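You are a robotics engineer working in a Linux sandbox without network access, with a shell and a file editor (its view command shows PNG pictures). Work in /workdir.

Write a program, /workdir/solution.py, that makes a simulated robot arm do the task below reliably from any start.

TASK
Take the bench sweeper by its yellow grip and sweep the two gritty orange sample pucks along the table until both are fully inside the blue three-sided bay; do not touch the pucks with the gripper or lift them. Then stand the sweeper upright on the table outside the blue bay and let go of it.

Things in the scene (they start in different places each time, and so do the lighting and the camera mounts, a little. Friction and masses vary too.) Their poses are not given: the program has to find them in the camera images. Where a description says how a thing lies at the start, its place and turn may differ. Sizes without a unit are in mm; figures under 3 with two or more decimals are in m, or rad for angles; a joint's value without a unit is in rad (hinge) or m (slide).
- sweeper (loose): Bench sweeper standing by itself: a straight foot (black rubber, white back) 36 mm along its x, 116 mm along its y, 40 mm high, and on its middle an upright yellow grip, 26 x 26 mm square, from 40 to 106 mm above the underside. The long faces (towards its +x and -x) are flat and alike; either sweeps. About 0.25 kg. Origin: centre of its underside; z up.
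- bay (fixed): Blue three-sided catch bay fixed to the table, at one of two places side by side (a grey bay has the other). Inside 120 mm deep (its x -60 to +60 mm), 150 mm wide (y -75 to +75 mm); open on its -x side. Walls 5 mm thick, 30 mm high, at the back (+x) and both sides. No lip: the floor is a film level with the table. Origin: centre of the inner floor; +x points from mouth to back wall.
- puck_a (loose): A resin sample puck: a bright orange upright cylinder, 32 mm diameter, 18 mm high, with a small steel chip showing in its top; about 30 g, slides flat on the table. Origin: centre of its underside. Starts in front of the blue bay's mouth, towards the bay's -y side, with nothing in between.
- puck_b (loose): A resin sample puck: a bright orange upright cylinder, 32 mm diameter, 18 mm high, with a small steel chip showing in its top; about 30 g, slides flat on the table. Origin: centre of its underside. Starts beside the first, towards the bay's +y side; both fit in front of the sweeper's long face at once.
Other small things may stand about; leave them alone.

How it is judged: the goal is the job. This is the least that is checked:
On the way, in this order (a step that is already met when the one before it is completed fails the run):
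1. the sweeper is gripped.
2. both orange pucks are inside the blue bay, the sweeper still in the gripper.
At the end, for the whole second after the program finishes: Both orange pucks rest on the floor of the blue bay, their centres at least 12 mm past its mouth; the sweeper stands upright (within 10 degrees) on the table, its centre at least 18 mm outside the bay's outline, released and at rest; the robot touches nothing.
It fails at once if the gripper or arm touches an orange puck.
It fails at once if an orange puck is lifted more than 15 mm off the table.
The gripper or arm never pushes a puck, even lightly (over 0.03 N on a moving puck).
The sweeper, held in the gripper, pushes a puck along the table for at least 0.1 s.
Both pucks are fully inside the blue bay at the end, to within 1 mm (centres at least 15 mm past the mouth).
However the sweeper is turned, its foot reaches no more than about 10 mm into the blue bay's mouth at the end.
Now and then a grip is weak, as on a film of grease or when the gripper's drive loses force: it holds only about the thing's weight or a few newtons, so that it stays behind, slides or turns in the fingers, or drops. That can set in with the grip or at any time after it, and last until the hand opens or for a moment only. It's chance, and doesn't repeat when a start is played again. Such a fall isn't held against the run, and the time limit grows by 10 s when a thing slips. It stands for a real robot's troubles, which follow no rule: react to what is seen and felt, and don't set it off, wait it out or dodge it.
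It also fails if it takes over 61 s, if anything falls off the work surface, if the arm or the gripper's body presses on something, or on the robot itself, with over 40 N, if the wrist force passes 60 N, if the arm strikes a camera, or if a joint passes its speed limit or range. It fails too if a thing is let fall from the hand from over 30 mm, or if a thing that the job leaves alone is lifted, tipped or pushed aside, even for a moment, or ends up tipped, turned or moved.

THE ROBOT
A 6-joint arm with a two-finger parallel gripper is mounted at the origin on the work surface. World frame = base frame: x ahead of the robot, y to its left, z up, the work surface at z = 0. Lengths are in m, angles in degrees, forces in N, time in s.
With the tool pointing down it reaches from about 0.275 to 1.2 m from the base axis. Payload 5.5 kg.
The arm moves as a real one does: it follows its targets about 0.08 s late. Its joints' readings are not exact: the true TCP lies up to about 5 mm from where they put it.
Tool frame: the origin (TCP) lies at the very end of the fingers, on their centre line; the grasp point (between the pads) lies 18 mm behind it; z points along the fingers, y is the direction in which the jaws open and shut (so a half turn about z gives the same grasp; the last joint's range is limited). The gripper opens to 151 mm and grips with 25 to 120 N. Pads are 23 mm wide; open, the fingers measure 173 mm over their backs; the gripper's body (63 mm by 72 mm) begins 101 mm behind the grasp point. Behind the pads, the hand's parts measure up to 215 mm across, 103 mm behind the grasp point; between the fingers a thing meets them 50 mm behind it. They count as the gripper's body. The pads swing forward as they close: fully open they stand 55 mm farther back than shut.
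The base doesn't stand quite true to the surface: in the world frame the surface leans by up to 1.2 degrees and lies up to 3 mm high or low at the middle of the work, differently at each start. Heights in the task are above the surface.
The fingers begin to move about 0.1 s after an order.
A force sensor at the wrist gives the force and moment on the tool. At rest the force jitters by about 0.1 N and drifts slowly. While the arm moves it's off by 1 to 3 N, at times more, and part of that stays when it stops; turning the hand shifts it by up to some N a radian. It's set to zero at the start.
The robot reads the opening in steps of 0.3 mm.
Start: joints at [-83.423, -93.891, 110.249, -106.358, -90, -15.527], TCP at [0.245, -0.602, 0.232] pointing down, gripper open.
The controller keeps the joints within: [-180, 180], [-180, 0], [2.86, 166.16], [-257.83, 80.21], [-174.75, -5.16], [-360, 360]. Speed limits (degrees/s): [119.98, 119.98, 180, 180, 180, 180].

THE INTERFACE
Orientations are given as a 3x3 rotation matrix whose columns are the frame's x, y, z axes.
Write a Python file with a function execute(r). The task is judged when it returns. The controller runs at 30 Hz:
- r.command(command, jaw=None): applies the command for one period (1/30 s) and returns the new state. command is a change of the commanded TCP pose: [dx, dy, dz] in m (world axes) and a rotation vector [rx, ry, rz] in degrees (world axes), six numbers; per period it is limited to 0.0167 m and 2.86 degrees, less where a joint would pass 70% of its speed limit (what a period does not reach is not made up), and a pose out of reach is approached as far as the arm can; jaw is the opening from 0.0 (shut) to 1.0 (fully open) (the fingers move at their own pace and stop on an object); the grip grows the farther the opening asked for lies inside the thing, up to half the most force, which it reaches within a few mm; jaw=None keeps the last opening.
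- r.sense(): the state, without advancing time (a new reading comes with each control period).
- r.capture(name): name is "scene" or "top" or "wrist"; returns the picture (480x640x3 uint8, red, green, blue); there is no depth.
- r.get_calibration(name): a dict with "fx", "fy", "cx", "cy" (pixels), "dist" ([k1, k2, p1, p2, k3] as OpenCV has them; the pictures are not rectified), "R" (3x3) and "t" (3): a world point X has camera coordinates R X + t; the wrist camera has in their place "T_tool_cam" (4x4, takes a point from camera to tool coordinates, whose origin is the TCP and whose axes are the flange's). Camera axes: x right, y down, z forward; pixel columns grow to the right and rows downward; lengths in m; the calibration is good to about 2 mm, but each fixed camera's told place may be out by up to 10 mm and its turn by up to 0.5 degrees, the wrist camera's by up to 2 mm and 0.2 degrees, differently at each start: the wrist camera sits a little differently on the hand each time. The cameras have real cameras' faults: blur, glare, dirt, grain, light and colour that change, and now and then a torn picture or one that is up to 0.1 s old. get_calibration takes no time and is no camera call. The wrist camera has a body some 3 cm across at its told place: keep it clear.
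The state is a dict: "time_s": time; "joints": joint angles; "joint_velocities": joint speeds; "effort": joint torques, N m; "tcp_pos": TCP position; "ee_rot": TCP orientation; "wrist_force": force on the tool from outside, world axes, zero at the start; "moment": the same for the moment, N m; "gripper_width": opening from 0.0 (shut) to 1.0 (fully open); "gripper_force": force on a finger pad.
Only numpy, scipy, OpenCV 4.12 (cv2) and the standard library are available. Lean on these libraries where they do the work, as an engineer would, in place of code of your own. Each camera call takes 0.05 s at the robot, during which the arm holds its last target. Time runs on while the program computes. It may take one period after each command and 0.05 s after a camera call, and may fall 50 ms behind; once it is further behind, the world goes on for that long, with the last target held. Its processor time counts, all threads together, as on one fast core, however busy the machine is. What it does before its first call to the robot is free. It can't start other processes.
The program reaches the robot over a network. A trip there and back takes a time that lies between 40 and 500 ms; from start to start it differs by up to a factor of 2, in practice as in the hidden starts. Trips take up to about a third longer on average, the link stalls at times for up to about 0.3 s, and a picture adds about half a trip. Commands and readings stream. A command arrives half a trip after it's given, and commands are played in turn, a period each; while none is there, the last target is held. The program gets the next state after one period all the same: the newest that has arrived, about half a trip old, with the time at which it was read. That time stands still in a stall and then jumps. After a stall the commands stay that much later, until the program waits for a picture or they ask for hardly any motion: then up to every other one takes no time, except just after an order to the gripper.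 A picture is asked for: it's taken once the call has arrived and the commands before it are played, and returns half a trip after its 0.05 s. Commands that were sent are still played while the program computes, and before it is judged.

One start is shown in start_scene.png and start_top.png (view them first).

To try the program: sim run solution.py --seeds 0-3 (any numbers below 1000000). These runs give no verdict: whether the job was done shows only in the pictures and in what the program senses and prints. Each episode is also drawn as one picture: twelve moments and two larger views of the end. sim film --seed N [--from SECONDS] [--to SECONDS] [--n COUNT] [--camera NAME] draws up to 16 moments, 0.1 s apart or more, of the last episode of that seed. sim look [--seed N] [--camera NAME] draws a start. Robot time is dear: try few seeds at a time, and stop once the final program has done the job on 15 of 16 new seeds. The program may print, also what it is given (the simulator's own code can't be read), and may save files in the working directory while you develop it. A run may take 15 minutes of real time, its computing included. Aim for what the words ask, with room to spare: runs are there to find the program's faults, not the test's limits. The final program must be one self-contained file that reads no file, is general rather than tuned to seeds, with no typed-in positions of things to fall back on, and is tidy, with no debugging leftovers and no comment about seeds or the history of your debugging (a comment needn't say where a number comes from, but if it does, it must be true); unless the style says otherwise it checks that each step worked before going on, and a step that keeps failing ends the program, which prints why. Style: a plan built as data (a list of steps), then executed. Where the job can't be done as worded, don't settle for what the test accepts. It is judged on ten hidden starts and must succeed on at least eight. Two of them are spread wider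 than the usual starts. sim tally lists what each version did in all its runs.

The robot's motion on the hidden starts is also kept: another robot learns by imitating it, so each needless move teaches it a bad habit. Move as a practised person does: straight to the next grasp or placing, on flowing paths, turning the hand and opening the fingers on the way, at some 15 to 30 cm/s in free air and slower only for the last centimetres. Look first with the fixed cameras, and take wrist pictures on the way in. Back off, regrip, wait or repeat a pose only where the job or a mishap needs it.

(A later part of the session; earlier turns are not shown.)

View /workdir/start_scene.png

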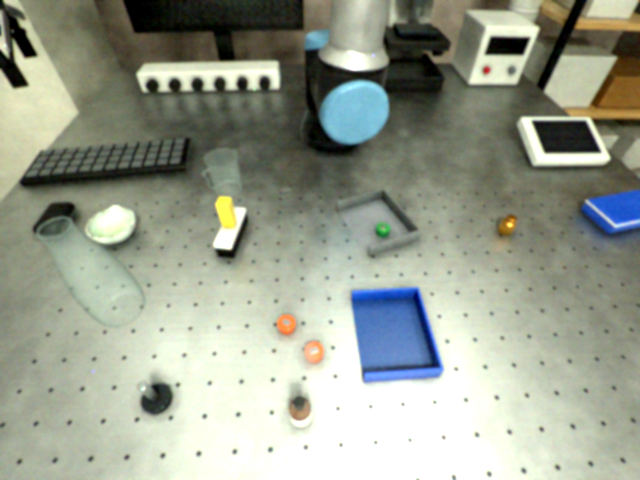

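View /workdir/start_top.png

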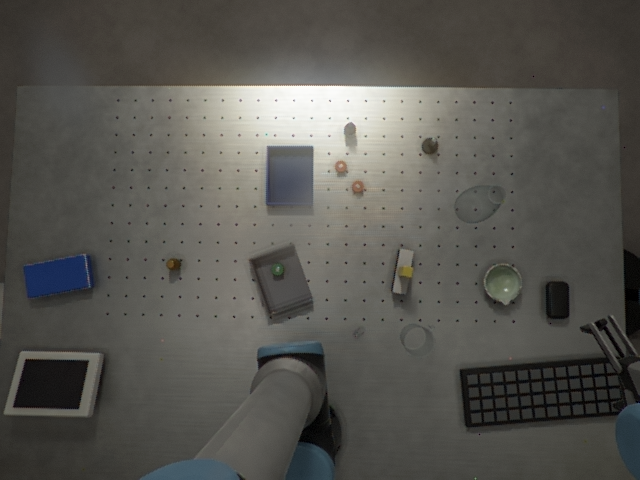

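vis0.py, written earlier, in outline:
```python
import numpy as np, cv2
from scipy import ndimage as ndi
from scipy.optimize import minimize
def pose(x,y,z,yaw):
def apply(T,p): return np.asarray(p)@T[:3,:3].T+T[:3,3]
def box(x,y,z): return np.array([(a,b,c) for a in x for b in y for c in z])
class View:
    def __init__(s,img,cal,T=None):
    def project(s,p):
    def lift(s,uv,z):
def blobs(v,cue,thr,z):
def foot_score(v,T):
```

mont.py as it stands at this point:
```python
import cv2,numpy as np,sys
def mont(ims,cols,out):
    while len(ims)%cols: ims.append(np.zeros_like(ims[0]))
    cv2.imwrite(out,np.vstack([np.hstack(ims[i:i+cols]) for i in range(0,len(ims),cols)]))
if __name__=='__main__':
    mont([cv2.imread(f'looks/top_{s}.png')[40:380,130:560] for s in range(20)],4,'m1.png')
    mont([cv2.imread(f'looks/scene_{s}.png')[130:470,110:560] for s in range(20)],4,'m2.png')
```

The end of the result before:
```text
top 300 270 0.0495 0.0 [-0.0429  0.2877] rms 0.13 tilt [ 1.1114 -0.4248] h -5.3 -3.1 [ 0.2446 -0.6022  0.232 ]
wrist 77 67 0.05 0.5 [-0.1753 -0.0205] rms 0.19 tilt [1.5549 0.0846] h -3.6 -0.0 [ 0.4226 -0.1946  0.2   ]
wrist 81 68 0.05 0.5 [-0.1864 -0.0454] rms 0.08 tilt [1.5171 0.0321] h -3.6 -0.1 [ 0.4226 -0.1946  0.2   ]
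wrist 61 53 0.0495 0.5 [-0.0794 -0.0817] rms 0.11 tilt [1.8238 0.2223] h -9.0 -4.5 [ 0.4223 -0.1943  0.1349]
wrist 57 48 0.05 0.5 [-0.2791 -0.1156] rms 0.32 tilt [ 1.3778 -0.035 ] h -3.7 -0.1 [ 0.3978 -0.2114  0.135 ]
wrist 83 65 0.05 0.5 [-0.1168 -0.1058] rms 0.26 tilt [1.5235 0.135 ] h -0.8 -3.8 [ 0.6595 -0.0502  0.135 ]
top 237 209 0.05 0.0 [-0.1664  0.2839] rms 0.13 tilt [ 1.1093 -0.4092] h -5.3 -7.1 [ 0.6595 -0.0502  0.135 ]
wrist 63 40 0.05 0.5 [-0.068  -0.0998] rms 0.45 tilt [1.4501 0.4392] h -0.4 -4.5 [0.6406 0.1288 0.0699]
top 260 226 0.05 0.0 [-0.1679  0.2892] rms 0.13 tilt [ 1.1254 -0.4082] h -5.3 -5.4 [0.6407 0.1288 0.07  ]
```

```bash
cd /workdir; python3 -c "import matplotlib" ; cat > plot.py <<'E'
import cv2,numpy as np
def plot(t,series,out,W=1700,H=170):
    ims=[]
    for name,Y in series:
        Y=np.array(Y,float).reshape(len(t),-1); im=np.full((H,W,3),255,np.uint8); lo,hi=Y.min(),Y.max()+1e-9
        X=((np.array(t)-t[0])/(t[-1]-t[0])*(W-1))
        for s in range(int(t[0])+1,int(t[-1])+1):
            x=int((s-t[0])/(t[-1]-t[0])*(W-1)); cv2.line(im,(x,0),(x,H),(220,220,220)); cv2.putText(im,str(s),(x,H-3),0,.4,(0,0,0))
        for k,c in zip(range(Y.shape[1]),((0,0,255),(0,160,0),(255,0,0))):
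            cv2.polylines(im,[np.c_[X,H-8-(Y[:,k]-lo)/(hi-lo)*(H-16)].astype(np.int32)],False,c)
        cv2.putText(im,f'{name} {lo:.3f}..{hi:.3f}',(5,14),0,.5,(0,0,0)); im[-1]=0; ims.append(im)
    cv2.imwrite(out,np.vstack(ims))
E
cat > t.py <<'E'
import pickle,glob,numpy as np
from plot import plot
log,pics=pickle.load(open(sorted(glob.glob('data/ex_*'))[0],'rb'))
S=[s for _,s in log]
plot([s['time_s'] for s in S],[(k,[s[k] for s in S]) for k in('tcp_pos','wrist_force','moment','gripper_width')],'m1.png')
E
python3 t.py
```

View /workdir/m1.png

```text
Traceback (most recent call last):
  File "<string>", line 1, in <module>
    import matplotlib
ModuleNotFoundError: No module named 'matplotlib'
```

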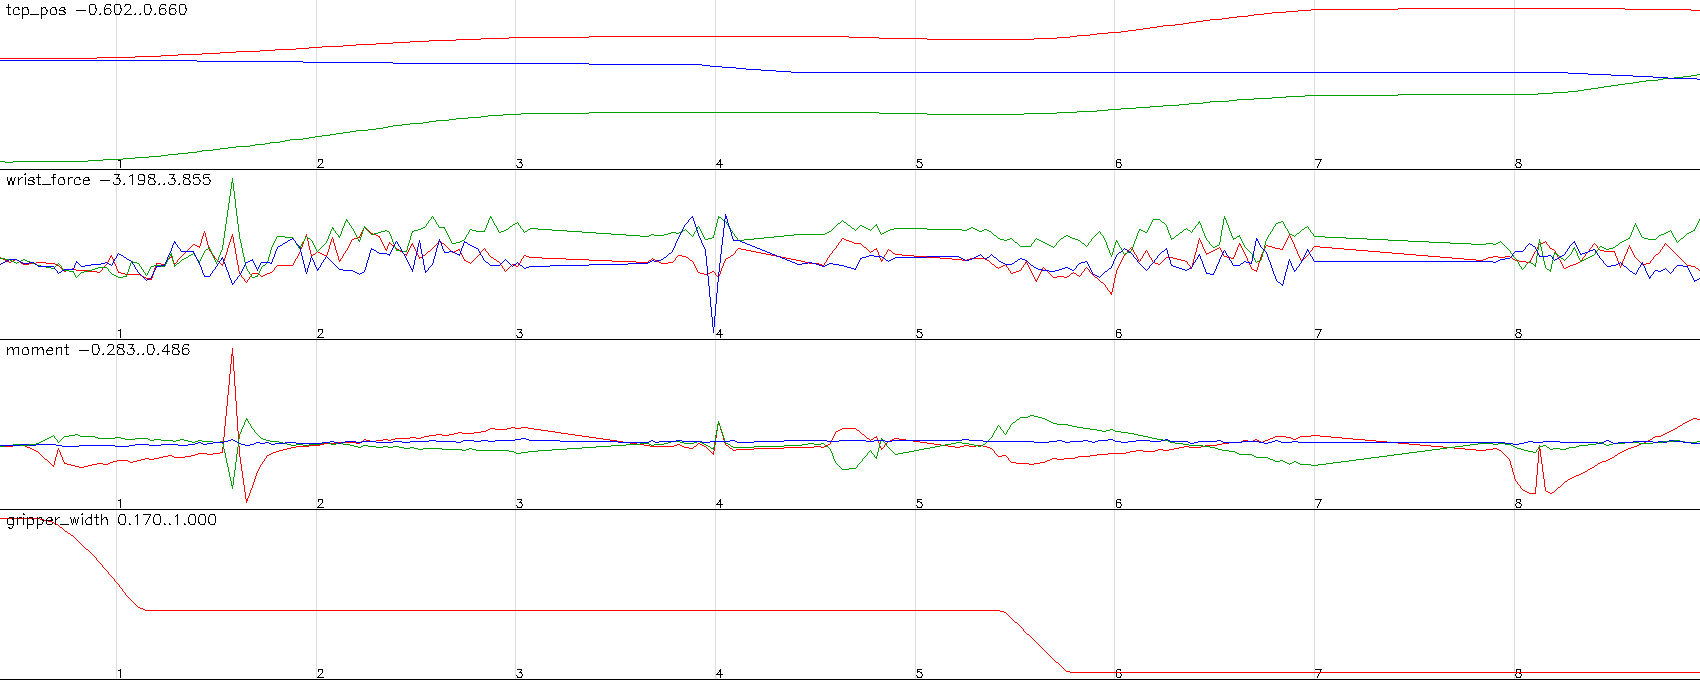

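```bash
cd /workdir; cat > t.py <<'E'
import pickle,glob,cv2,numpy as np
from vis0 import *
d=pickle.load(open(sorted(glob.glob('data/start*'))[0],'rb'))
ims=[]
sc=View(d['scene'],d['scene_cal']); tp=View(d['top'],d['top_cal'])
im=cv2.resize(((d['scene']/255.)**.55*255).astype(np.uint8)[...,::-1],None,fx=2.5,fy=2.5,interpolation=cv2.INTER_CUBIC)
for uv in [(400,160),(318,153),(459,208),(491,281),(325,316),(407,337),(171,254)]:
    P=tp.lift([uv],0)[0]; print(uv,P)
    for z in np.arange(0,.26,.05):
        q=sc.project([P+[0,0,z]])[0]*2.5+.75; cv2.circle(im,tuple(q.astype(int)),2,(0,0,255),-1)
cv2.imwrite('m1.png',im); print(np.linalg.inv(sc.T)[:3,3],np.linalg.inv(tp.T)[:3,3])
E
python3 t.py
```

View /workdir/m1.png

```text
(400, 160) [ 0.75035919 -0.27785624  0.        ]
(318, 153) [ 0.77301923 -0.0498454   0.        ]
(459, 208) [ 0.61345947 -0.43691967  0.        ]
(491, 281) [ 0.41197737 -0.5166609   0.        ]
(325, 316) [ 0.32307348 -0.06471692  0.        ]
(407, 337) [ 0.26478614 -0.28415884  0.        ]
(171, 254) [0.49486446 0.35740468 0.        ]
[ 0.94748912 -0.10266214  0.56406768] [ 0.42427301 -0.07446864  1.17590898]
```

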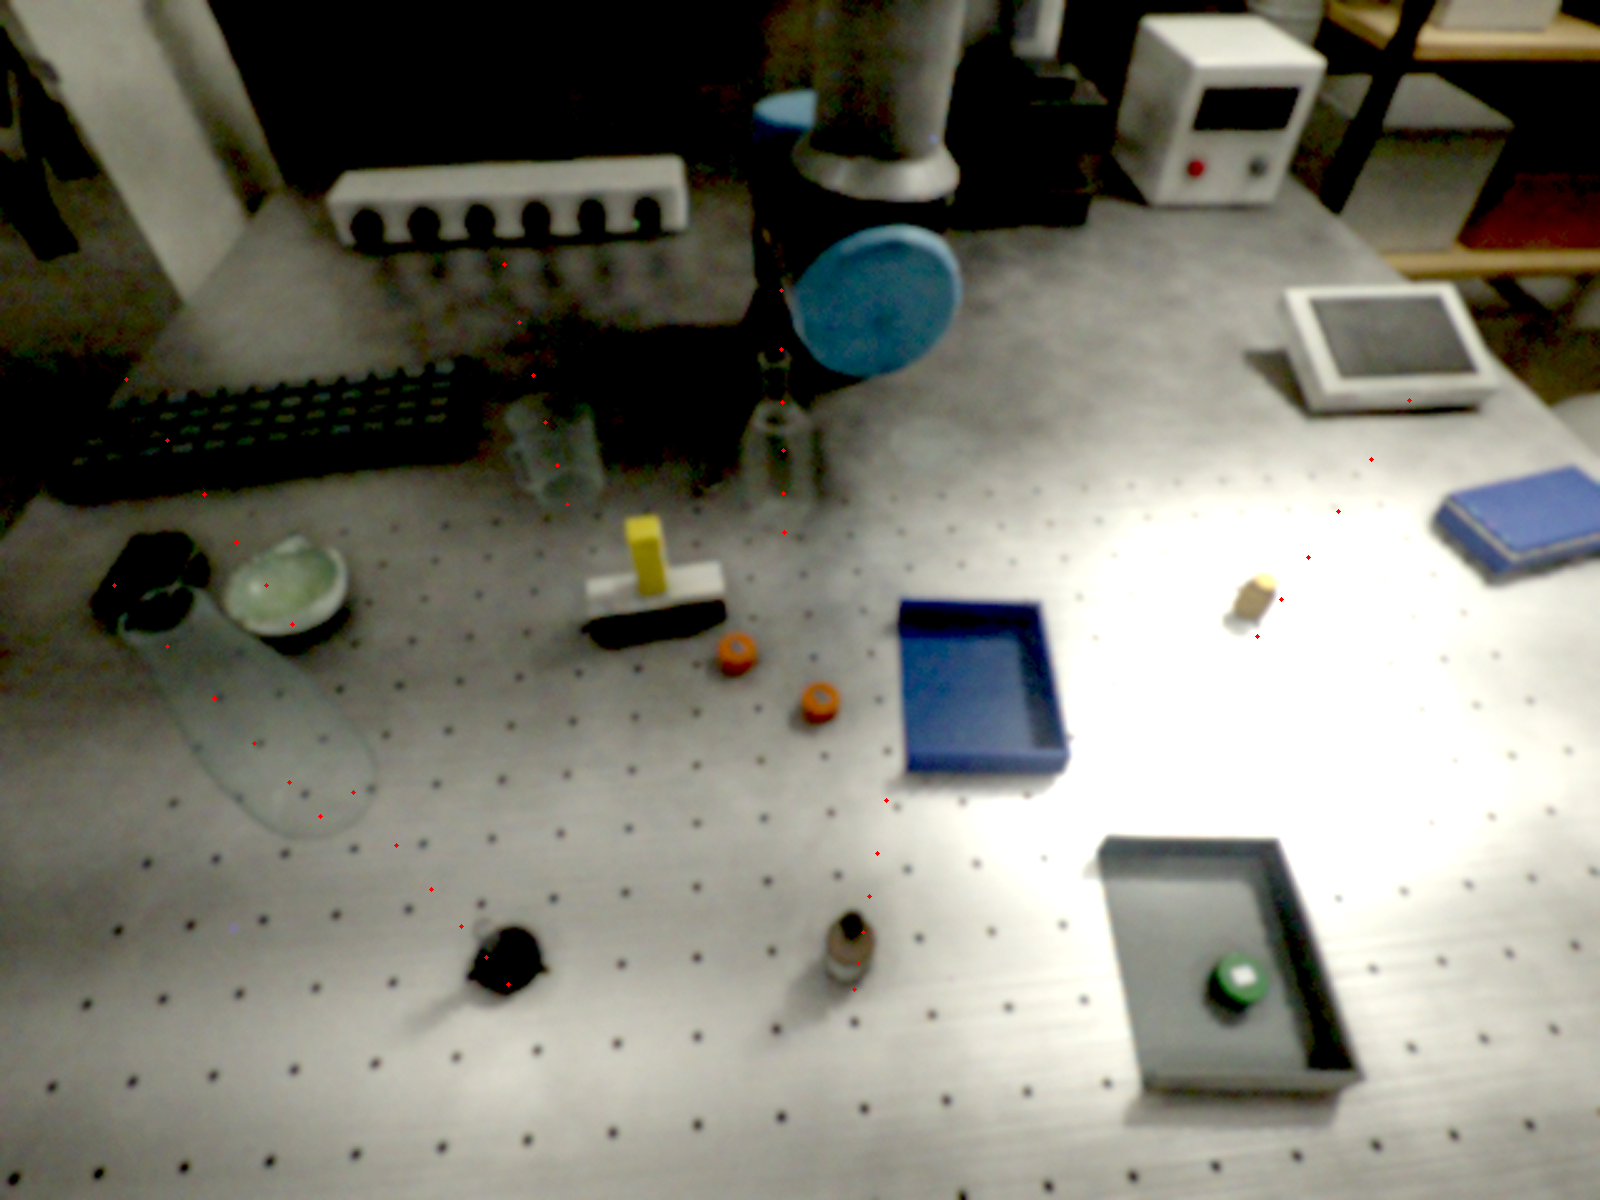

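```bash
cd /workdir; for s in $(seq 24 71); do for c in top scene; do f=$(sim look --seed $s --camera $c | awk '{print $2}'); mv $f looks/${c}_$s.png; done; done; ls looks | wc -l
cat > solution.py <<'E'
"""Sweep two orange pucks into the blue bay with the bench sweeper, then stand it outside the bay.

The fixed cameras give the layout. The wrist camera refines it on the way in, measures the table's
height and lean from its grid of holes, and shows whether the sweeper has moved in the fingers.
Units are m, rad, N and s. Places are (x, y, yaw) on the table; poses are 4x4 matrices.
"""
from collections import Counter, deque, namedtuple

import cv2
import numpy as np
from scipy import ndimage, optimize
from scipy.spatial.transform import Rotation

# Things
FOOT_HALF = np.array([0.018, 0.058])
FOOT_HEIGHT, GRIP_HALF, GRIP_TOP, SWEEPER_WEIGHT = 0.040, 0.013, 0.106, 2.45
BAY_HALF = np.array([0.060, 0.075])
WALL, WALL_HEIGHT = 0.005, 0.030
PUCK_RADIUS, PUCK_HEIGHT = 0.016, 0.018
HOLE_PITCH = 0.050

# Robot
RATE = 30
STROKE = 0.151
JAW_OPEN, JAW_SHUT = 0.060 / STROKE, 0.014 / STROKE
REACH = (0.275, 1.2)
FAST, CARRY, SWEEP, SLOW = 0.28, 0.22, 0.12, 0.06
TURN_SPEED = np.radians(70)
CONTACT_FORCE = 15.0

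# Heights of the fingertips above the table
TRAVEL_HEIGHT, LOOK_HEIGHT, GRASP_HEIGHT = 0.230, 0.150, 0.052
# Heights of the sweeper's underside above the table
HIGH_CARRY, LOW_CARRY, SWEEP_GAP, RELEASE_GAP = 0.115, 0.040, 0.006, 0.0005
# Distances along the sweep
RUN_UP = 0.018        # from the sweeper's face to the hindmost puck at the start
PUSH_DEPTH = 0.048    # from the mouth to the pucks' centres at the end
INSIDE_DEPTH = 0.024  # the least such depth that is accepted
PARK_GAP = 0.025      # from the parked sweeper's face to the mouth

MAX_TRIES = 4


class Mishap(Exception):
    """A step did not work. `resume` names the step to go on from; None ends the job."""

    def __init__(self, why, resume=None):
        super().__init__(why)
        self.resume = resume


# ---------------------------------------------------------------- geometry

def rigid(shift=(0, 0, 0), turn=(0, 0, 0)):
    pose = np.eye(4)
    pose[:3, :3] = cv2.Rodrigues(np.array(turn, float))[0]
    pose[:3, 3] = np.ravel(shift)
    return pose


def at(place, height=0.0):
    return rigid((place[0], place[1], height), (0, 0, place[2]))


def place_of(pose):
    return np.array([pose[0, 3], pose[1, 3], np.arctan2(pose[1, 0], pose[0, 0])])


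def apply(pose, points):
    return np.asarray(points) @ pose[:3, :3].T + pose[:3, 3]


def relative(place, points):
    """Points on the table in the frame of a place."""
    return (np.asarray(points)[..., :2] - place[:2]) @ at(place)[:2, :2]


def nearest_half_turn(yaw, to):
    return to + (yaw - to + np.pi / 2) % np.pi - np.pi / 2


def tool_pose(state):
    pose = rigid(state["tcp_pos"])
    pose[:3, :3] = state["ee_rot"]
    return pose


def box(xs, ys, zs):
    return np.array([(x, y, z) for x in xs for y in ys for z in zs])


inv = np.linalg.inv

# The hand comes from above, with its jaws across the foot's long faces.
GRASP = rigid(turn=(0, 0, -np.pi / 2)) @ rigid(turn=(np.pi, 0, 0))

# A shape is a list of convex parts, each with the colour cue that shows its outline.
FOOT = box((-FOOT_HALF[0], FOOT_HALF[0]), (-FOOT_HALF[1], FOOT_HALF[1]), (0, FOOT_HEIGHT))
GRIP = box((-GRIP_HALF, GRIP_HALF), (-GRIP_HALF, GRIP_HALF), (FOOT_HEIGHT, GRIP_TOP))
SWEEPER = [("white", FOOT[FOOT[:, 2] > 0]), ("yellow", GRIP)]
PUCK = [("orange", np.array([(PUCK_RADIUS * np.cos(a), PUCK_RADIUS * np.sin(a), z)
                             for a in np.arange(16) * np.pi / 8 for z in (0, PUCK_HEIGHT)]))]
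BAY_OUTER = BAY_HALF + WALL
BAY = [("blue", box(xs, ys, (0, top))) for xs, ys, top in (
    ((-BAY_HALF[0], BAY_HALF[0]), (-BAY_HALF[1], BAY_HALF[1]), 1e-4),
    ((-BAY_HALF[0], BAY_OUTER[0]), (BAY_HALF[1], BAY_OUTER[1]), WALL_HEIGHT),
    ((-BAY_HALF[0], BAY_OUTER[0]), (-BAY_OUTER[1], -BAY_HALF[1]), WALL_HEIGHT),
    ((BAY_HALF[0], BAY_OUTER[0]), (-BAY_OUTER[1], BAY_OUTER[1]), WALL_HEIGHT))]


# ---------------------------------------------------------------- vision

Fit = namedtuple("Fit", "pose support")  # support: share of the outline that lies on edges in the picture


def sample(image, uv):
    return ndimage.map_coordinates(image, [uv[..., 1], uv[..., 0]], order=1, mode="nearest")


def colour_cues(picture):
    """How blue, yellow, orange and white each pixel is, with the tint of the light taken out."""
    small = cv2.resize(picture, None, fx=1 / 8, fy=1 / 8, interpolation=cv2.INTER_AREA).astype(np.float32) + 4
    tint = small / small.mean(2, keepdims=True)
    grey = np.exp(-((tint - np.median(tint, (0, 1))) ** 2).sum(2, keepdims=True) / 0.15 ** 2) + 1e-4
    tint = cv2.GaussianBlur(tint * grey, (0, 0), 4) / cv2.GaussianBlur(grey, (0, 0), 4)[..., None]
    smooth = cv2.GaussianBlur(picture.astype(np.float32), (0, 0), 0.8)
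    r, g, b = cv2.split(smooth / cv2.resize(tint, picture.shape[1::-1]))
    level = np.maximum(np.maximum(r, g), b) + 25
    return {"blue": (b - (r + g) / 2) / level,
            "yellow": (np.minimum(r, g) - b - abs(r - g) / 2) / level,
            "orange": (r - g - abs(g - b) / 2) / level,
            "white": np.log((r + g + b) / 3 + 15) / 2}


class View:
    """A picture, with the camera's pose over the table. Everything found in it is in the table's frame."""

    def __init__(self, picture, calibration, tool, table):
        c = calibration
        self.matrix = np.array([[c["fx"], 0, c["cx"]], [0, c["fy"], c["cy"]], [0, 0, 1]])
        self.distortion = np.asarray(c["dist"], float)
        if "T_tool_cam" in c:
            self.camera = tool @ c["T_tool_cam"]
        else:
            self.camera = inv(np.block([[np.asarray(c["R"]), np.reshape(c["t"], (3, 1))], [np.zeros(3), 1]]))
        self.size = np.array(picture.shape[1::-1])
        self.cues = colour_cues(picture)
        self.table = table
        self.levelled = self.level()

    def project(self, pose, points):
        local = apply(inv(self.camera) @ self.table @ pose, points)
        return cv2.projectPoints(local, np.zeros(3), np.zeros(3), self.matrix, self.distortion)[0][:, 0]

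    def lift(self, uv, height):
        """Where the rays through the pixels are at the given height above the table."""
        rays = cv2.undistortPoints(np.asarray(uv, float).reshape(-1, 1, 2), self.matrix, self.distortion)[:, 0]
        eye = inv(self.table) @ self.camera
        rays = np.c_[rays, np.ones(len(rays))] @ eye[:3, :3].T
        return eye[:2, 3] + rays[:, :2] * (height - eye[2, 3]) / rays[:, 2:]

    @property
    def scale(self):
        """Rough pixels per metre on the table."""
        return self.matrix[0, 0] / self.camera[2, 3]

    def holes(self):
        """Centres of the small round dark spots."""
        size = max(1.0, 0.0019 * self.scale)
        spots = cv2.GaussianBlur(self.cues["white"], (0, 0), 2 * size) - cv2.GaussianBlur(self.cues["white"], (0, 0), size)
        y, x = np.nonzero(((spots == cv2.dilate(spots, np.ones((9, 9)))) & (spots > 0.015))[4:-4, 4:-4])
        x, y = x + 4, y + 4
        gx, gy, xx, yy, xy = (cv2.Sobel(spots, -1, i, j, scale=scale)[y, x] for i, j, scale in (
            (1, 0, 1 / 8), (0, 1, 1 / 8), (2, 0, 1 / 4), (0, 2, 1 / 4), (1, 1, 1 / 4)))
        keep = (xx + yy) ** 2 < 4.6 * (xx * yy - xy ** 2)
        return np.c_[x[keep] - gx[keep] / xx[keep], y[keep] - gy[keep] / yy[keep]]

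    def level(self):
        """Correct the table's height and lean from its grid of holes; tell whether that worked."""
        uv = self.holes()
        if len(uv) < 15:
            return False
        spots = self.lift(uv, 0) @ [1, 1j]
        spots -= np.median(spots.real) + 1j * np.median(spots.imag)
        steps = (spots[:, None] - spots).ravel()
        steps = steps[abs(abs(steps) / HOLE_PITCH - 1) < 0.1]
        if len(steps) < 20:
            return False
        rough = np.exp(0.25j * np.angle(np.sum(steps ** 4)))
        steps = steps * 1j ** -np.round(np.angle(steps / rough) / (np.pi / 2))
        cells = spots / (np.median(steps.real) + 1j * np.median(steps.imag))
        cells = np.c_[cells.real, cells.imag]
        cells -= np.angle(np.exp(2j * np.pi * cells).sum(0)) / (2 * np.pi)
        grid = np.c_[np.round(cells) * HOLE_PITCH, np.zeros(len(cells))]
        good = abs(cells - np.round(cells)).max(1) < 0.15
        for tolerance in (4.0, 2.0, 1.0, 0.7):
            if good.sum() < 15:
                return False
            _, turn, shift = cv2.solvePnP(grid[good], uv[good], self.matrix, self.distortion)
            seen = cv2.projectPoints(grid, turn, shift, self.matrix, self.distortion)[0][:, 0]
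            error = np.linalg.norm(seen - uv, axis=1)
            good = error < tolerance
        plane = self.camera @ rigid(shift, turn)
        normal, point = plane[:3, 2], plane[:3, 3]
        if good.sum() < max(15, 0.75 * (error < 10).sum()) or normal[2] < np.cos(np.radians(3)) or abs(point[2]) > 0.03:
            return False
        self.table = rigid((0, 0, point @ normal / normal[2]), np.cross((0, 0, 1), normal))
        return True

    def blobs(self, cue, height, narrowest, longest):
        """Places of the patches of a colour that are of about the right size; x lies along their short side."""
        places = []
        for threshold in (0.24, 0.12, 0.06):
            mask = (self.cues[cue] > threshold).astype(np.uint8)
            for contour in cv2.findContours(mask, cv2.RETR_EXTERNAL, cv2.CHAIN_APPROX_SIMPLE)[0]:
                if cv2.contourArea(contour) < (0.5 * narrowest * self.scale) ** 2:
                    continue
                centre, sides, angle = cv2.minAreaRect(self.lift(contour, height).astype(np.float32))
                fresh = all(np.hypot(*(p[:2] - centre)) > narrowest for p in places)
                if fresh and narrowest < min(sides) and max(sides) < longest and REACH[0] < np.hypot(*centre) < REACH[1]:
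                    places.append(np.array([*centre, np.radians(angle + 90 * (sides[0] > sides[1]))]))
        return places

    def outline(self, shape, pose):
        """Points along the shape's visible outline, their outward normals in the picture and their cues."""
        corners = [self.project(pose, part) for _, part in shape]
        hulls = [cv2.convexHull(c.astype(np.float32), returnPoints=False)[:, 0] for c in corners]
        points, normals, cues = [], [], []
        for i, (cue, part) in enumerate(shape):
            covers = [corners[j][hulls[j]].astype(np.float32) for j in range(len(shape))
                      if j > i or (j < i and shape[j][0] == cue)]
            for a, b in zip(hulls[i], np.roll(hulls[i], -1)):
                side = corners[i][b] - corners[i][a]
                length = np.hypot(*side) + 1e-9
                normal = np.array([side[1], -side[0]]) / length
                count = int(np.clip(length / 3, 1, 14))
                for share in (np.arange(count) + 0.5) / count:
                    uv = corners[i][a] + share * side + normal
                    if np.all((uv > 5) & (uv < self.size - 5)) and all(
                            cv2.pointPolygonTest(cover, tuple(uv), False) < 0 for cover in covers):
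                        points.append(part[a] + share * (part[b] - part[a]))
                        normals.append(normal)
                        cues.append(cue)
        return np.array(points), np.array(normals), np.array(cues)

    def edges(self, uv, normals, cues, reach):
        """Offset and strength of the best edge within `reach` pixels along each normal."""
        along = np.arange(-reach, reach + 0.1, 0.25)
        lines = uv[:, None] + along[:, None] * normals[:, None]
        fall = np.zeros(lines.shape[:2])
        for cue in set(cues):
            own, image = cues == cue, self.cues[cue]
            half = normals[own, None] * (1.0 if cue == "white" else 2.0)
            drop = sample(image, lines[own] - half) - sample(image, lines[own] + half)
            # The white back is darker than the table only under glare.
            fall[own] = np.maximum(drop, -0.4 * drop) if cue == "white" else drop
        return along[(fall * (1 - 0.2 * (along / reach) ** 2)).argmax(1)], fall.max(1)

    def fit(self, shape, guess, leeway, reach):
        """Move a shape onto the edges within `reach` metres.

        `leeway` is the expected error of the guess: three shifts and three turns in the shape's own frame.
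        """
        leeway = np.asarray(leeway, float)
        free = np.flatnonzero(leeway)

        def moved(x):
            change = np.zeros(6)
            change[free] = x * leeway[free]
            return guess @ rigid(change[:3], change[3:])

        x = np.zeros(len(free))
        for pixels in np.geomspace(max(3.0, reach * self.scale), 3.0, 3):
            points, normals, cues = self.outline(shape, moved(x))
            if len(points) < 10:
                return Fit(guess, 0.0)
            uv = self.project(moved(x), points)
            offsets, strength = self.edges(uv, normals, cues, pixels)
            goal = uv + offsets[:, None] * normals
            weight = np.clip(strength / 0.08, 0, 1)

            def misfit(x):
                return ((self.project(moved(x), points) - goal) * normals).sum(1)

            x = optimize.least_squares(lambda x: np.r_[weight * misfit(x), x], x, loss="cauchy",
                                       f_scale=pixels / 4, max_nfev=5).x
        return Fit(moved(x), float(np.mean(weight * (abs(misfit(x)) < 1.3))))


ON_TABLE = (0.01, 0.01, 0, 0, 0, 0.15)
IN_FINGERS = (0.002, 0.01, 0.01, 0.15, 0.02, 0.02)


def find_pucks(view):
    fits = [view.fit(PUCK, at(place), (0.01, 0.01, 0, 0, 0, 0), 0.006)
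            for place in view.blobs("orange", PUCK_HEIGHT / 2, 0.020, 0.060)]
    return np.array([fit.pose[:2, 3] for fit in fits if fit.support > 0.55]).reshape(-1, 2)


def find_layout(view):
    """The bay's place and the two pucks before its mouth, or None."""
    pucks, layouts = find_pucks(view), []
    for place in view.blobs("blue", WALL_HEIGHT / 2, 0.095, 0.220):
        for facing in (place, place + (0, 0, np.pi)):
            x, y = relative(facing, pucks).T
            ahead = np.flatnonzero((x < -BAY_HALF[0]) & (x > -0.4) & (abs(y) < 0.12))
            if len(ahead) >= 2:
                fit = view.fit(BAY, at(facing), ON_TABLE, 0.015)
                ahead = ahead[np.argsort(abs(y[ahead]))[:2]]
                layouts.append((fit.support, place_of(fit.pose), pucks[ahead]))
    best = max(layouts, key=lambda layout: layout[0], default=(0,))
    return best[1:] if best[0] > 0.45 else None


def back_contrast(view, pose):
    """How well the foot's white back stands out from its surroundings if the sweeper has this pose."""
    rim = [(x, y) for x in (-1, 1) for y in np.linspace(-0.9, 0.9, 18) if abs(y) > 0.3]
    rim += [(x, y) for y in (-1, 1) for x in np.linspace(-0.7, 0.7, 4)]
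    points = np.c_[rim * FOOT_HALF, np.full(len(rim), FOOT_HEIGHT)]
    out = np.c_[np.trunc(rim), np.zeros(len(rim))] * 0.004
    drop = (sample(view.cues["white"], view.project(pose, points - out))
            - sample(view.cues["white"], view.project(pose, points + out)))
    return np.mean(np.tanh(np.maximum(drop, -0.3 * drop) / 0.12))


def find_standing_sweepers(view):
    """Fits of the upright sweeper to the yellow patches, the best first."""
    fits = []
    for place in view.blobs("yellow", (FOOT_HEIGHT + GRIP_TOP) / 2, 0.017, 0.110):
        guess = max((at((*place[:2], yaw)) for yaw in np.radians(np.arange(0, 180, 6))),
                    key=lambda pose: back_contrast(view, pose))
        fits.append(view.fit(SWEEPER, guess, ON_TABLE, 0.008))
    return sorted(fits, key=lambda fit: -fit.support)


def find_clutter(view, known):
    """Points on the table under dark or coloured things, apart from the known (shape, pose) pairs."""
    lightness = cv2.medianBlur(view.cues["white"], 5)
    span = 2 * int(0.04 * view.scale) + 1
    dark = cv2.morphologyEx(lightness, cv2.MORPH_BLACKHAT, np.ones((span, span))) > 0.22
    coloured = cv2.medianBlur(np.maximum(view.cues["yellow"], view.cues["orange"]), 5) > 0.10
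    mask = (dark | coloured).astype(np.uint8)
    for shape, pose in known:
        corners = view.project(pose, np.vstack([part for _, part in shape]))
        hull = cv2.convexHull(corners.round().astype(np.int32))
        cv2.fillConvexPoly(mask, hull, 0)
        cv2.polylines(mask, [hull], True, 0, int(0.024 * view.scale))
    pixels = cv2.findNonZero(cv2.morphologyEx(mask, cv2.MORPH_OPEN, np.ones((4, 4))))
    return np.empty((0, 2)) if pixels is None else view.lift(pixels[::3], 0.02)
E
cat > tv.py <<'E'
import pickle,glob,cv2,numpy as np,time,sys
from solution import *
from mont import mont
np.set_printoptions(precision=3,suppress=True,linewidth=200)
cv2.setNumThreads(1)
def draw(im,v,shape,pose,c,k=1):
    p,_,_=v.outline(shape,pose)
    if len(p):
        for u in v.project(pose,p): cv2.circle(im,tuple(((u+.5)*k-.5).round().astype(int)),k//2,c,-1)
if __name__=='__main__':
  d=pickle.load(open(sorted(glob.glob('data/start*'))[0],'rb')); ims=[]
  for s in range(72):
    im=cv2.imread(f'looks/top_{s}.png'); t=time.process_time(); v=View(im[...,::-1].copy(),d['top_cal'],None,np.eye(4))
    L=find_layout(v); S=find_standing_sweepers(v); 
    if L is None or not S: print(s,'FAIL',v.levelled,L,len(S),find_pucks(v)); ims.append(im[70:340,160:520]); continue
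    C=find_clutter(v,[(SWEEPER+[('',FOOT)],S[0].pose),(BAY,at(L[0]))]+[(PUCK,at((*p,0))) for p in L[1]])
    t=time.process_time()-t
    print(s,v.levelled,round(t,2),L[0],round(v.fit(BAY,at(L[0]),ON_TABLE,.005).support,2),len(find_pucks(v)),(relative(L[0],L[1]).ravel()*1000).round(),place_of(S[0].pose),[(round(f.support,2),round(float(back_contrast(v,f.pose)),2)) for f in S])
    draw(im,v,SWEEPER,S[0].pose,(0,0,255)); draw(im,v,BAY,at(L[0]),(0,255,255))
    for u in v.project(np.eye(4),np.c_[C,np.full(len(C),.02)]): cv2.circle(im,tuple(u.round().astype(int)),0,(255,0,255))
    ims.append(im[70:340,160:520])
  mont(ims[:36],6,'m1.png'); mont(ims[36:],6,'m2.png')
E
python3 tv.py
```

```text
144
0 True 0.08 [0.557 0.08  1.449] 0.99 2 [-126.  -22. -199.   29.] [ 0.446 -0.181  0.12 ] [(0.73, 0.48), (0.24, 0.12)]
1 True 0.1 [0.643 0.167 1.693] 1.0 3 [-198.  -22. -137.   24.] [ 0.433 -0.216  2.19 ] [(0.79, 0.63), (0.31, 0.25), (0.19, 0.14)]
2 True 0.23 [0.501 0.086 1.443] 1.0 4 [-145.   25. -148.  -26.] [ 0.565 -0.297  1.488] [(1.0, 0.96), (0.56, 0.38), (0.36, 0.45), (0.35, 0.25), (0.35, 0.37), (0.34, 0.36), (0.28, 0.26), (0.26, 0.27), (0.22, 0.2), (0.22, 0.11), (0.2, 0.14), (0.19, 0.13)]
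3 True 0.08 [0.614 0.095 1.542] 0.94 3 [-153.   28. -190.  -27.] [ 0.567 -0.34   2.821] [(0.95, 0.86), (0.23, 0.11)]
4 True 0.14 [0.568 0.193 1.43 ] 0.98 4 [-155.  -22. -136.   31.] [ 0.529 -0.374  2.792] [(0.88, 0.82), (0.28, 0.37), (0.26, 0.22), (0.24, 0.33), (0.2, 0.26), (0.15, 0.2)]
5 True 0.07 [0.652 0.04  1.522] 1.0 3 [-120.  -23. -122.   32.] [ 0.457 -0.19   1.881] [(1.0, 0.94), (0.26, 0.32)]
6 False 0.7 [0.536 0.132 1.507] 0.97 9 [-121.   27. -188.  -34.] [ 0.538 -0.219  2.391] [(0.88, 0.82), (0.54, 0.34), (0.54, 0.28), (0.46, 0.34), (0.45, 0.18), (0.45, 0.26), (0.41, 0.18), (0.41, 0.27), (0.39, 0.5), (0.39, 0.27), (0.38, 0.22), (0.38, 0.41), (0.37, 0.27), (0.36, 0.24), (0.36, 0.19), (0.35, 0.14), (0.35, 0.19), (0.34, 0.22), (0.34, 0.33), (0.33, 0.36), (0.32, 0.26), (0.32, 0.23), (0.32, 0.18), (0.32, 0.23), (0.32, 0.22), (0.31, 0.23), (0.3, 0.19), (0.3, 0.27), (0.3, 0.19), (0.29, 0.16), (0.28, 0.17), (0.28, 0.22), (0.28, 0.14), (0.28, 0.49), (0.27, 0.14), (0.26, 0.47), (0.25, 0.24), (0.24, 0.25), (0.19, 0.11), (0.17, 0.13), (0.16, 0.12)]
7 True 0.09 [0.662 0.136 1.466] 0.92 2 [-164.   25. -162.  -28.] [ 0.504 -0.247  1.767] [(0.85, 0.75), (0.28, 0.37), (0.25, 0.22), (0.2, 0.13)]
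8 True 0.25 [0.506 0.123 1.608] 1.0 3 [-161.  -29. -184.   30.] [ 0.441 -0.292  2.575] [(0.71, 0.55), (0.4, 0.36), (0.34, 0.37), (0.33, 0.36), (0.33, 0.45), (0.32, 0.11), (0.3, 0.28), (0.25, 0.28), (0.25, 0.54), (0.24, 0.28), (0.24, 0.3), (0.23, 0.25), (0.21, 0.29), (0.2, 0.27), (0.2, 0.29), (0.2, 0.22)]
9 False 0.3 [0.599 0.088 1.662] 0.82 3 [-162.  -25. -130.   32.] [ 0.457 -0.152  0.577] [(0.91, 0.77), (0.54, 0.71), (0.53, 0.35), (0.45, 0.17), (0.42, 0.71), (0.41, 0.18), (0.41, 0.48), (0.39, 0.44), (0.35, 0.52), (0.35, 0.24), (0.35, 0.18), (0.32, 0.18), (0.31, 0.28), (0.27, 0.26), (0.25, 0.31), (0.25, 0.17), (0.25, 0.12), (0.24, 0.16), (0.17, 0.2)]
10 True 0.12 [0.565 0.169 1.45 ] 1.0 5 [-122.  -21. -141.   31.] [ 0.57  -0.316  1.984] [(0.89, 0.72), (0.29, 0.26), (0.23, 0.12)]
11 True 0.07 [0.434 0.01  1.456] 0.99 3 [-179.   19. -151.  -27.] [ 0.576 -0.26   0.552] [(0.97, 0.8), (0.21, 0.12)]
12 True 0.11 [0.698 0.094 1.471] 1.0 4 [-180.   23. -131.  -33.] [ 0.676 -0.203  1.878] [(0.91, 0.77), (0.29, 0.19), (0.27, 0.33)]
13 False 0.21 [0.703 0.172 1.518] 0.85 4 [-119.  -28. -161.   31.] [ 0.472 -0.234  0.182] [(0.75, 0.63), (0.3, 0.19), (0.3, 0.37), (0.3, 0.13), (0.28, 0.34), (0.27, 0.18), (0.27, 0.15), (0.27, 0.19), (0.26, 0.26), (0.24, 0.12), (0.2, 0.07), (0.16, 0.11)]
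14 True 0.09 [0.605 0.023 1.627] 1.0 4 [-155.  -23. -142.   24.] [ 0.622 -0.34   2.632] [(0.72, 0.52), (0.28, 0.31), (0.26, 0.41)]
15 FAIL True None 8 []
16 True 0.13 [0.64  0.106 1.55 ] 0.99 4 [-137.  -29. -146.   32.] [ 0.382 -0.191  2.797] [(0.7, 0.51), (0.33, 0.11), (0.32, 0.14), (0.3, 0.22), (0.26, 0.56), (0.23, 0.14)]
17 True 0.09 [0.52  0.052 1.509] 1.0 3 [-199.  -28. -121.   31.] [ 0.401 -0.35   2.841] [(0.82, 0.68), (0.34, 0.15), (0.22, 0.28)]
18 True 0.08 [0.611 0.038 1.429] 1.0 3 [-190.  -29. -129.   32.] [ 0.529 -0.239  0.131] [(0.88, 0.71), (0.21, 0.08)]
19 True 0.09 [0.542 0.046 1.452] 0.99 5 [-127.  -21. -150.   28.] [ 0.462 -0.373  1.756] [(0.67, 0.53), (0.28, 0.15)]
20 True 0.07 [0.563 0.192 1.571] 1.0 2 [-164.  -24. -195.   20.] [ 0.532 -0.247  3.046] [(0.69, 0.61), (0.19, 0.09)]
21 True 0.08 [0.518 0.086 1.489] 0.99 3 [-182.   31. -147.  -30.] [ 0.584 -0.264  0.79 ] [(1.0, 0.93), (0.36, 0.15)]
22 True 0.13 [0.58 0.2  1.59] 0.83 5 [-173.   17. -155.  -28.] [ 0.598 -0.316  1.827] [(0.94, 0.89), (0.32, 0.22), (0.25, 0.25)]
23 True 0.14 [0.544 0.1   1.448] 0.88 2 [-164.   26. -163.  -26.] [ 0.549 -0.218  0.394] [(0.54, 0.44), (0.47, 0.53), (0.38, 0.53), (0.25, 0.13), (0.22, 0.11), (0.2, 0.19)]
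24 True 0.16 [0.607 0.004 1.562] 1.0 3 [-136.  -19. -197.   36.] [ 0.574 -0.3    2.452] [(1.0, 0.95), (0.37, 0.54), (0.33, 0.27), (0.3, 0.28), (0.28, 0.26), (0.24, 0.23), (0.19, 0.13), (0.12, 0.22)]
25 True 0.11 [ 0.559 -0.022  1.544] 1.0 5 [-182.  -25. -137.   20.] [ 0.469 -0.196  0.431] [(0.9, 0.79), (0.25, 0.15)]
26 True 0.07 [0.51  0.01  1.587] 1.0 3 [-157.   21. -186.  -26.] [ 0.529 -0.34   0.431] [(0.74, 0.6), (0.27, 0.1)]
27 True 0.17 [0.599 0.045 1.508] 1.0 4 [-125.  -26. -128.   24.] [ 0.668 -0.245  2.778] [(0.79, 0.58), (0.35, 0.17), (0.25, 0.47), (0.2, 0.28), (0.19, 0.24), (0.18, 0.18)]
28 True 0.12 [0.534 0.22  1.425] 0.97 3 [-136.  -31. -193.   28.] [ 0.496 -0.406  0.2  ] [(0.58, 0.5), (0.27, 0.42), (0.21, 0.12)]
29 True 0.13 [0.521 0.019 1.514] 0.99 2 [-182.  -24. -133.   25.] [ 0.588 -0.305  2.83 ] [(0.98, 0.87), (0.36, 0.39), (0.34, 0.65), (0.34, 0.49), (0.33, 0.12), (0.33, 0.24), (0.21, 0.32)]
30 True 0.07 [0.526 0.081 1.6  ] 1.0 3 [-169.   23. -153.  -32.] [ 0.481 -0.408  1.081] [(0.81, 0.6), (0.22, 0.11)]
31 FAIL False None 17 [[ 0.068 -0.735]
 [ 0.27  -0.821]
 [ 0.518  0.402]]
32 True 0.07 [0.623 0.294 1.485] 0.5 3 [-129.   16. -163.  -38.] [ 0.537 -0.326  1.481] [(0.98, 0.88), (0.21, 0.14)]
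33 True 0.08 [0.715 0.127 1.483] 1.0 3 [-171.   20. -159.  -28.] [ 0.591 -0.267  2.922] [(0.96, 0.91), (0.3, 0.48), (0.2, 0.14)]
34 True 0.2 [0.55  0.117 1.571] 1.0 7 [-122.  -23. -185.   27.] [ 0.452 -0.268  2.351] [(0.73, 0.51), (0.29, 0.32), (0.25, 0.14), (0.24, 0.28), (0.17, 0.36)]
35 True 0.09 [0.645 0.131 1.689] 0.99 4 [-127.  -20. -171.   21.] [ 0.488 -0.4    2.654] [(0.93, 0.88), (0.24, 0.11)]
36 True 0.12 [0.544 0.208 1.522] 0.94 3 [-187.  -29. -123.   21.] [ 0.641 -0.308  2.827] [(0.76, 0.56), (0.34, 0.26), (0.34, 0.33), (0.24, 0.22), (0.23, 0.3)]
37 True 0.06 [ 0.576 -0.003  1.625] 1.0 3 [-193.  -22. -189.   27.] [ 0.467 -0.435  0.743] [(0.98, 0.87)]
38 True 0.07 [ 0.526 -0.04   1.569] 1.0 2 [-147.   22. -162.  -33.] [ 0.485 -0.332  2.363] [(0.85, 0.77), (0.26, 0.15)]
39 True 0.05 [0.554 0.069 1.513] 0.98 2 [-147.  -24. -182.   20.] [0.498 0.315 1.533] [(0.23, 0.09)]
40 True 0.1 [0.547 0.161 1.46 ] 0.95 4 [-140.  -31. -198.   19.] [ 0.455 -0.352  0.154] [(0.61, 0.37), (0.29, 0.22), (0.24, 0.4)]
41 True 0.07 [0.566 0.116 1.637] 0.92 3 [-150.  -22. -166.   27.] [ 0.56  -0.181  2.967] [(0.56, 0.42), (0.22, 0.14)]
42 True 0.07 [0.517 0.034 1.595] 1.0 3 [-166.  -25. -134.   27.] [ 0.584 -0.273  0.508] [(0.64, 0.48), (0.22, 0.16)]
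43 True 0.09 [0.545 0.007 1.626] 1.0 2 [-164.  -20. -179.   25.] [ 0.594 -0.389  2.17 ] [(0.92, 0.75), (0.31, 0.1), (0.26, 0.39)]
44 True 0.1 [0.452 0.134 1.699] 0.97 2 [-151.  -20. -126.   28.] [ 0.494 -0.217  0.75 ] [(1.0, 0.95), (0.55, 0.75), (0.28, 0.12), (0.26, 0.09), (0.17, 0.12)]
45 True 0.17 [0.575 0.155 1.639] 0.97 5 [-145.  -23. -157.   33.] [ 0.519 -0.362  1.782] [(0.93, 0.79), (0.51, 0.35), (0.43, 0.34), (0.33, 0.65), (0.3, 0.39), (0.23, 0.27), (0.18, 0.12)]
46 True 0.11 [0.468 0.055 1.597] 0.97 3 [-139.  -21. -195.   27.] [ 0.578 -0.229  1.929] [(0.93, 0.83), (0.43, 0.24), (0.34, 0.45), (0.25, 0.2), (0.23, 0.1)]
47 True 0.11 [0.52  0.123 1.494] 0.59 2 [-136.    3. -188.  -47.] [ 0.421 -0.413  1.931] [(0.96, 0.85), (0.39, 0.34), (0.27, 0.12), (0.24, 0.4), (0.1, 0.18)]
48 True 0.2 [0.495 0.228 1.557] 0.94 4 [-170.   16. -182.  -36.] [ 0.518 -0.404  1.173] [(0.96, 0.93), (0.52, 0.58), (0.37, 0.35), (0.31, 0.33), (0.3, 0.3), (0.28, 0.26), (0.26, 0.34), (0.24, 0.46)]
49 True 0.07 [0.546 0.091 1.608] 0.95 3 [-191.  -21. -142.   31.] [ 0.436 -0.333  2.036] [(0.94, 0.84), (0.29, 0.14)]
50 FAIL True None 2 [[ 0.573 -0.03 ]
 [ 0.771 -0.111]]
51 True 0.33 [ 0.548 -0.028  1.477] 1.0 3 [-163.  -20. -141.   25.] [ 0.638 -0.314  0.564] [(0.83, 0.59), (0.38, 0.15), (0.36, 0.19), (0.36, 0.27), (0.35, 0.24), (0.29, 0.32), (0.27, 0.37), (0.26, 0.44), (0.21, 0.15), (0.21, 0.15), (0.19, 0.2), (0.15, 0.1), (0.12, 0.11), (0.12, 0.12), (0.12, 0.18), (0.12, 0.17), (0.11, 0.09), (0.1, 0.11), (0.09, 0.09), (0.09, 0.08), (0.08, 0.08)]
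52 True 0.12 [0.605 0.185 1.447] 1.0 3 [-124.  -21. -194.   30.] [ 0.55  -0.258  0.885] [(0.79, 0.73), (0.31, 0.37), (0.24, 0.5), (0.24, 0.38), (0.23, 0.12), (0.14, 0.4)]
53 True 0.15 [0.684 0.202 1.689] 1.0 3 [-149.   21. -138.  -28.] [ 0.386 -0.225  2.178] [(0.65, 0.48), (0.38, 0.37), (0.27, 0.53), (0.23, 0.14), (0.22, 0.1), (0.21, 0.13), (0.2, 0.44), (0.17, 0.28)]
54 True 0.12 [0.545 0.093 1.575] 1.0 3 [-187.   25. -124.  -28.] [ 0.555 -0.33   3.038] [(0.8, 0.75), (0.25, 0.11), (0.2, 0.27)]
55 True 0.18 [0.587 0.179 1.487] 1.0 2 [-172.   21. -161.  -28.] [ 0.462 -0.332  1.147] [(0.81, 0.67), (0.36, 0.23), (0.32, 0.35), (0.3, 0.23), (0.28, 0.2), (0.26, 0.33), (0.22, 0.11), (0.19, 0.18), (0.17, 0.15), (0.17, 0.27), (0.15, 0.16), (0.11, 0.09)]
56 True 0.07 [0.488 0.09  1.641] 0.99 2 [-179.  -31. -194.   31.] [ 0.54  -0.308  2.75 ] [(0.88, 0.74), (0.22, 0.17)]
57 True 0.09 [0.484 0.153 1.55 ] 0.93 2 [-173.  -26. -123.   28.] [ 0.479 -0.326  2.363] [(0.87, 0.73), (0.34, 0.63), (0.31, 0.15), (0.31, 0.47)]
58 True 0.1 [0.575 0.156 1.466] 0.97 4 [-166.   22. -125.  -25.] [ 0.525 -0.311  0.159] [(0.91, 0.78), (0.34, 0.23), (0.29, 0.08)]
59 True 0.08 [ 0.628 -0.012  1.515] 1.0 3 [-126.  -27. -161.   30.] [ 0.497 -0.196  0.314] [(0.9, 0.91), (0.22, 0.12), (0.17, 0.23)]
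60 True 0.08 [0.582 0.028 1.66 ] 0.99 3 [-175.  -24. -138.   27.] [ 0.653 -0.308  2.344] [(0.62, 0.5), (0.29, 0.18), (0.19, 0.24)]
61 True 0.08 [0.612 0.27  1.587] 1.0 3 [-147.   19. -143.  -27.] [ 0.657 -0.149  2.108] [(0.7, 0.58), (0.25, 0.39), (0.24, 0.2)]
62 FAIL True None 3 [[ 0.618 -0.043]
 [ 0.844 -0.115]]
63 True 0.17 [0.548 0.13  1.584] 0.97 3 [-170.   24. -120.  -27.] [ 0.559 -0.349  1.699] [(1.0, 0.93), (0.38, 0.46), (0.24, 0.27), (0.24, 0.25)]
64 True 0.07 [0.596 0.078 1.545] 0.99 2 [-198.  -24. -197.   33.] [ 0.632 -0.359  2.039] [(0.99, 0.91), (0.25, 0.23), (0.24, 0.13)]
65 False 0.17 [0.687 0.167 1.463] 1.0 8 [-162.   23. -200.  -31.] [ 0.479 -0.378  2.074] [(0.68, 0.52), (0.46, 0.58), (0.45, 0.41), (0.38, 0.49), (0.3, 0.17), (0.3, 0.42), (0.28, 0.2)]
66 True 0.08 [0.564 0.059 1.575] 0.99 4 [-142.   20. -127.  -23.] [ 0.503 -0.404  2.593] [(0.91, 0.78), (0.27, 0.2), (0.22, 0.27)]
67 True 0.15 [ 0.632 -0.004  1.505] 1.0 2 [-127.  -28. -132.   32.] [ 0.454 -0.341  2.082] [(1.0, 0.93), (0.4, 0.26), (0.38, 0.49), (0.25, 0.28), (0.2, 0.12), (0.15, 0.19), (0.15, 0.12), (0.13, 0.18), (0.13, 0.17)]
68 True 0.09 [0.526 0.151 1.621] 1.0 2 [-157.   23. -185.  -30.] [ 0.474 -0.344  2.675] [(0.69, 0.54), (0.29, 0.32), (0.19, 0.12)]
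69 FAIL False None 6 [[ 0.439  0.045]
 [ 0.117 -0.684]
 [ 0.763 -0.157]
 [ 1.156  0.092]]
70 True 0.09 [0.566 0.213 1.665] 1.0 4 [-196.   22. -180.  -32.] [ 0.462 -0.249  0.949] [(0.63, 0.5), (0.28, 0.21)]
71 True 0.08 [0.461 0.212 1.631] 0.85 2 [-198.  -16. -146.   35.] [ 0.475 -0.208  2.563] [(0.94, 0.78), (0.34, 0.34), (0.32, 0.18)]
```

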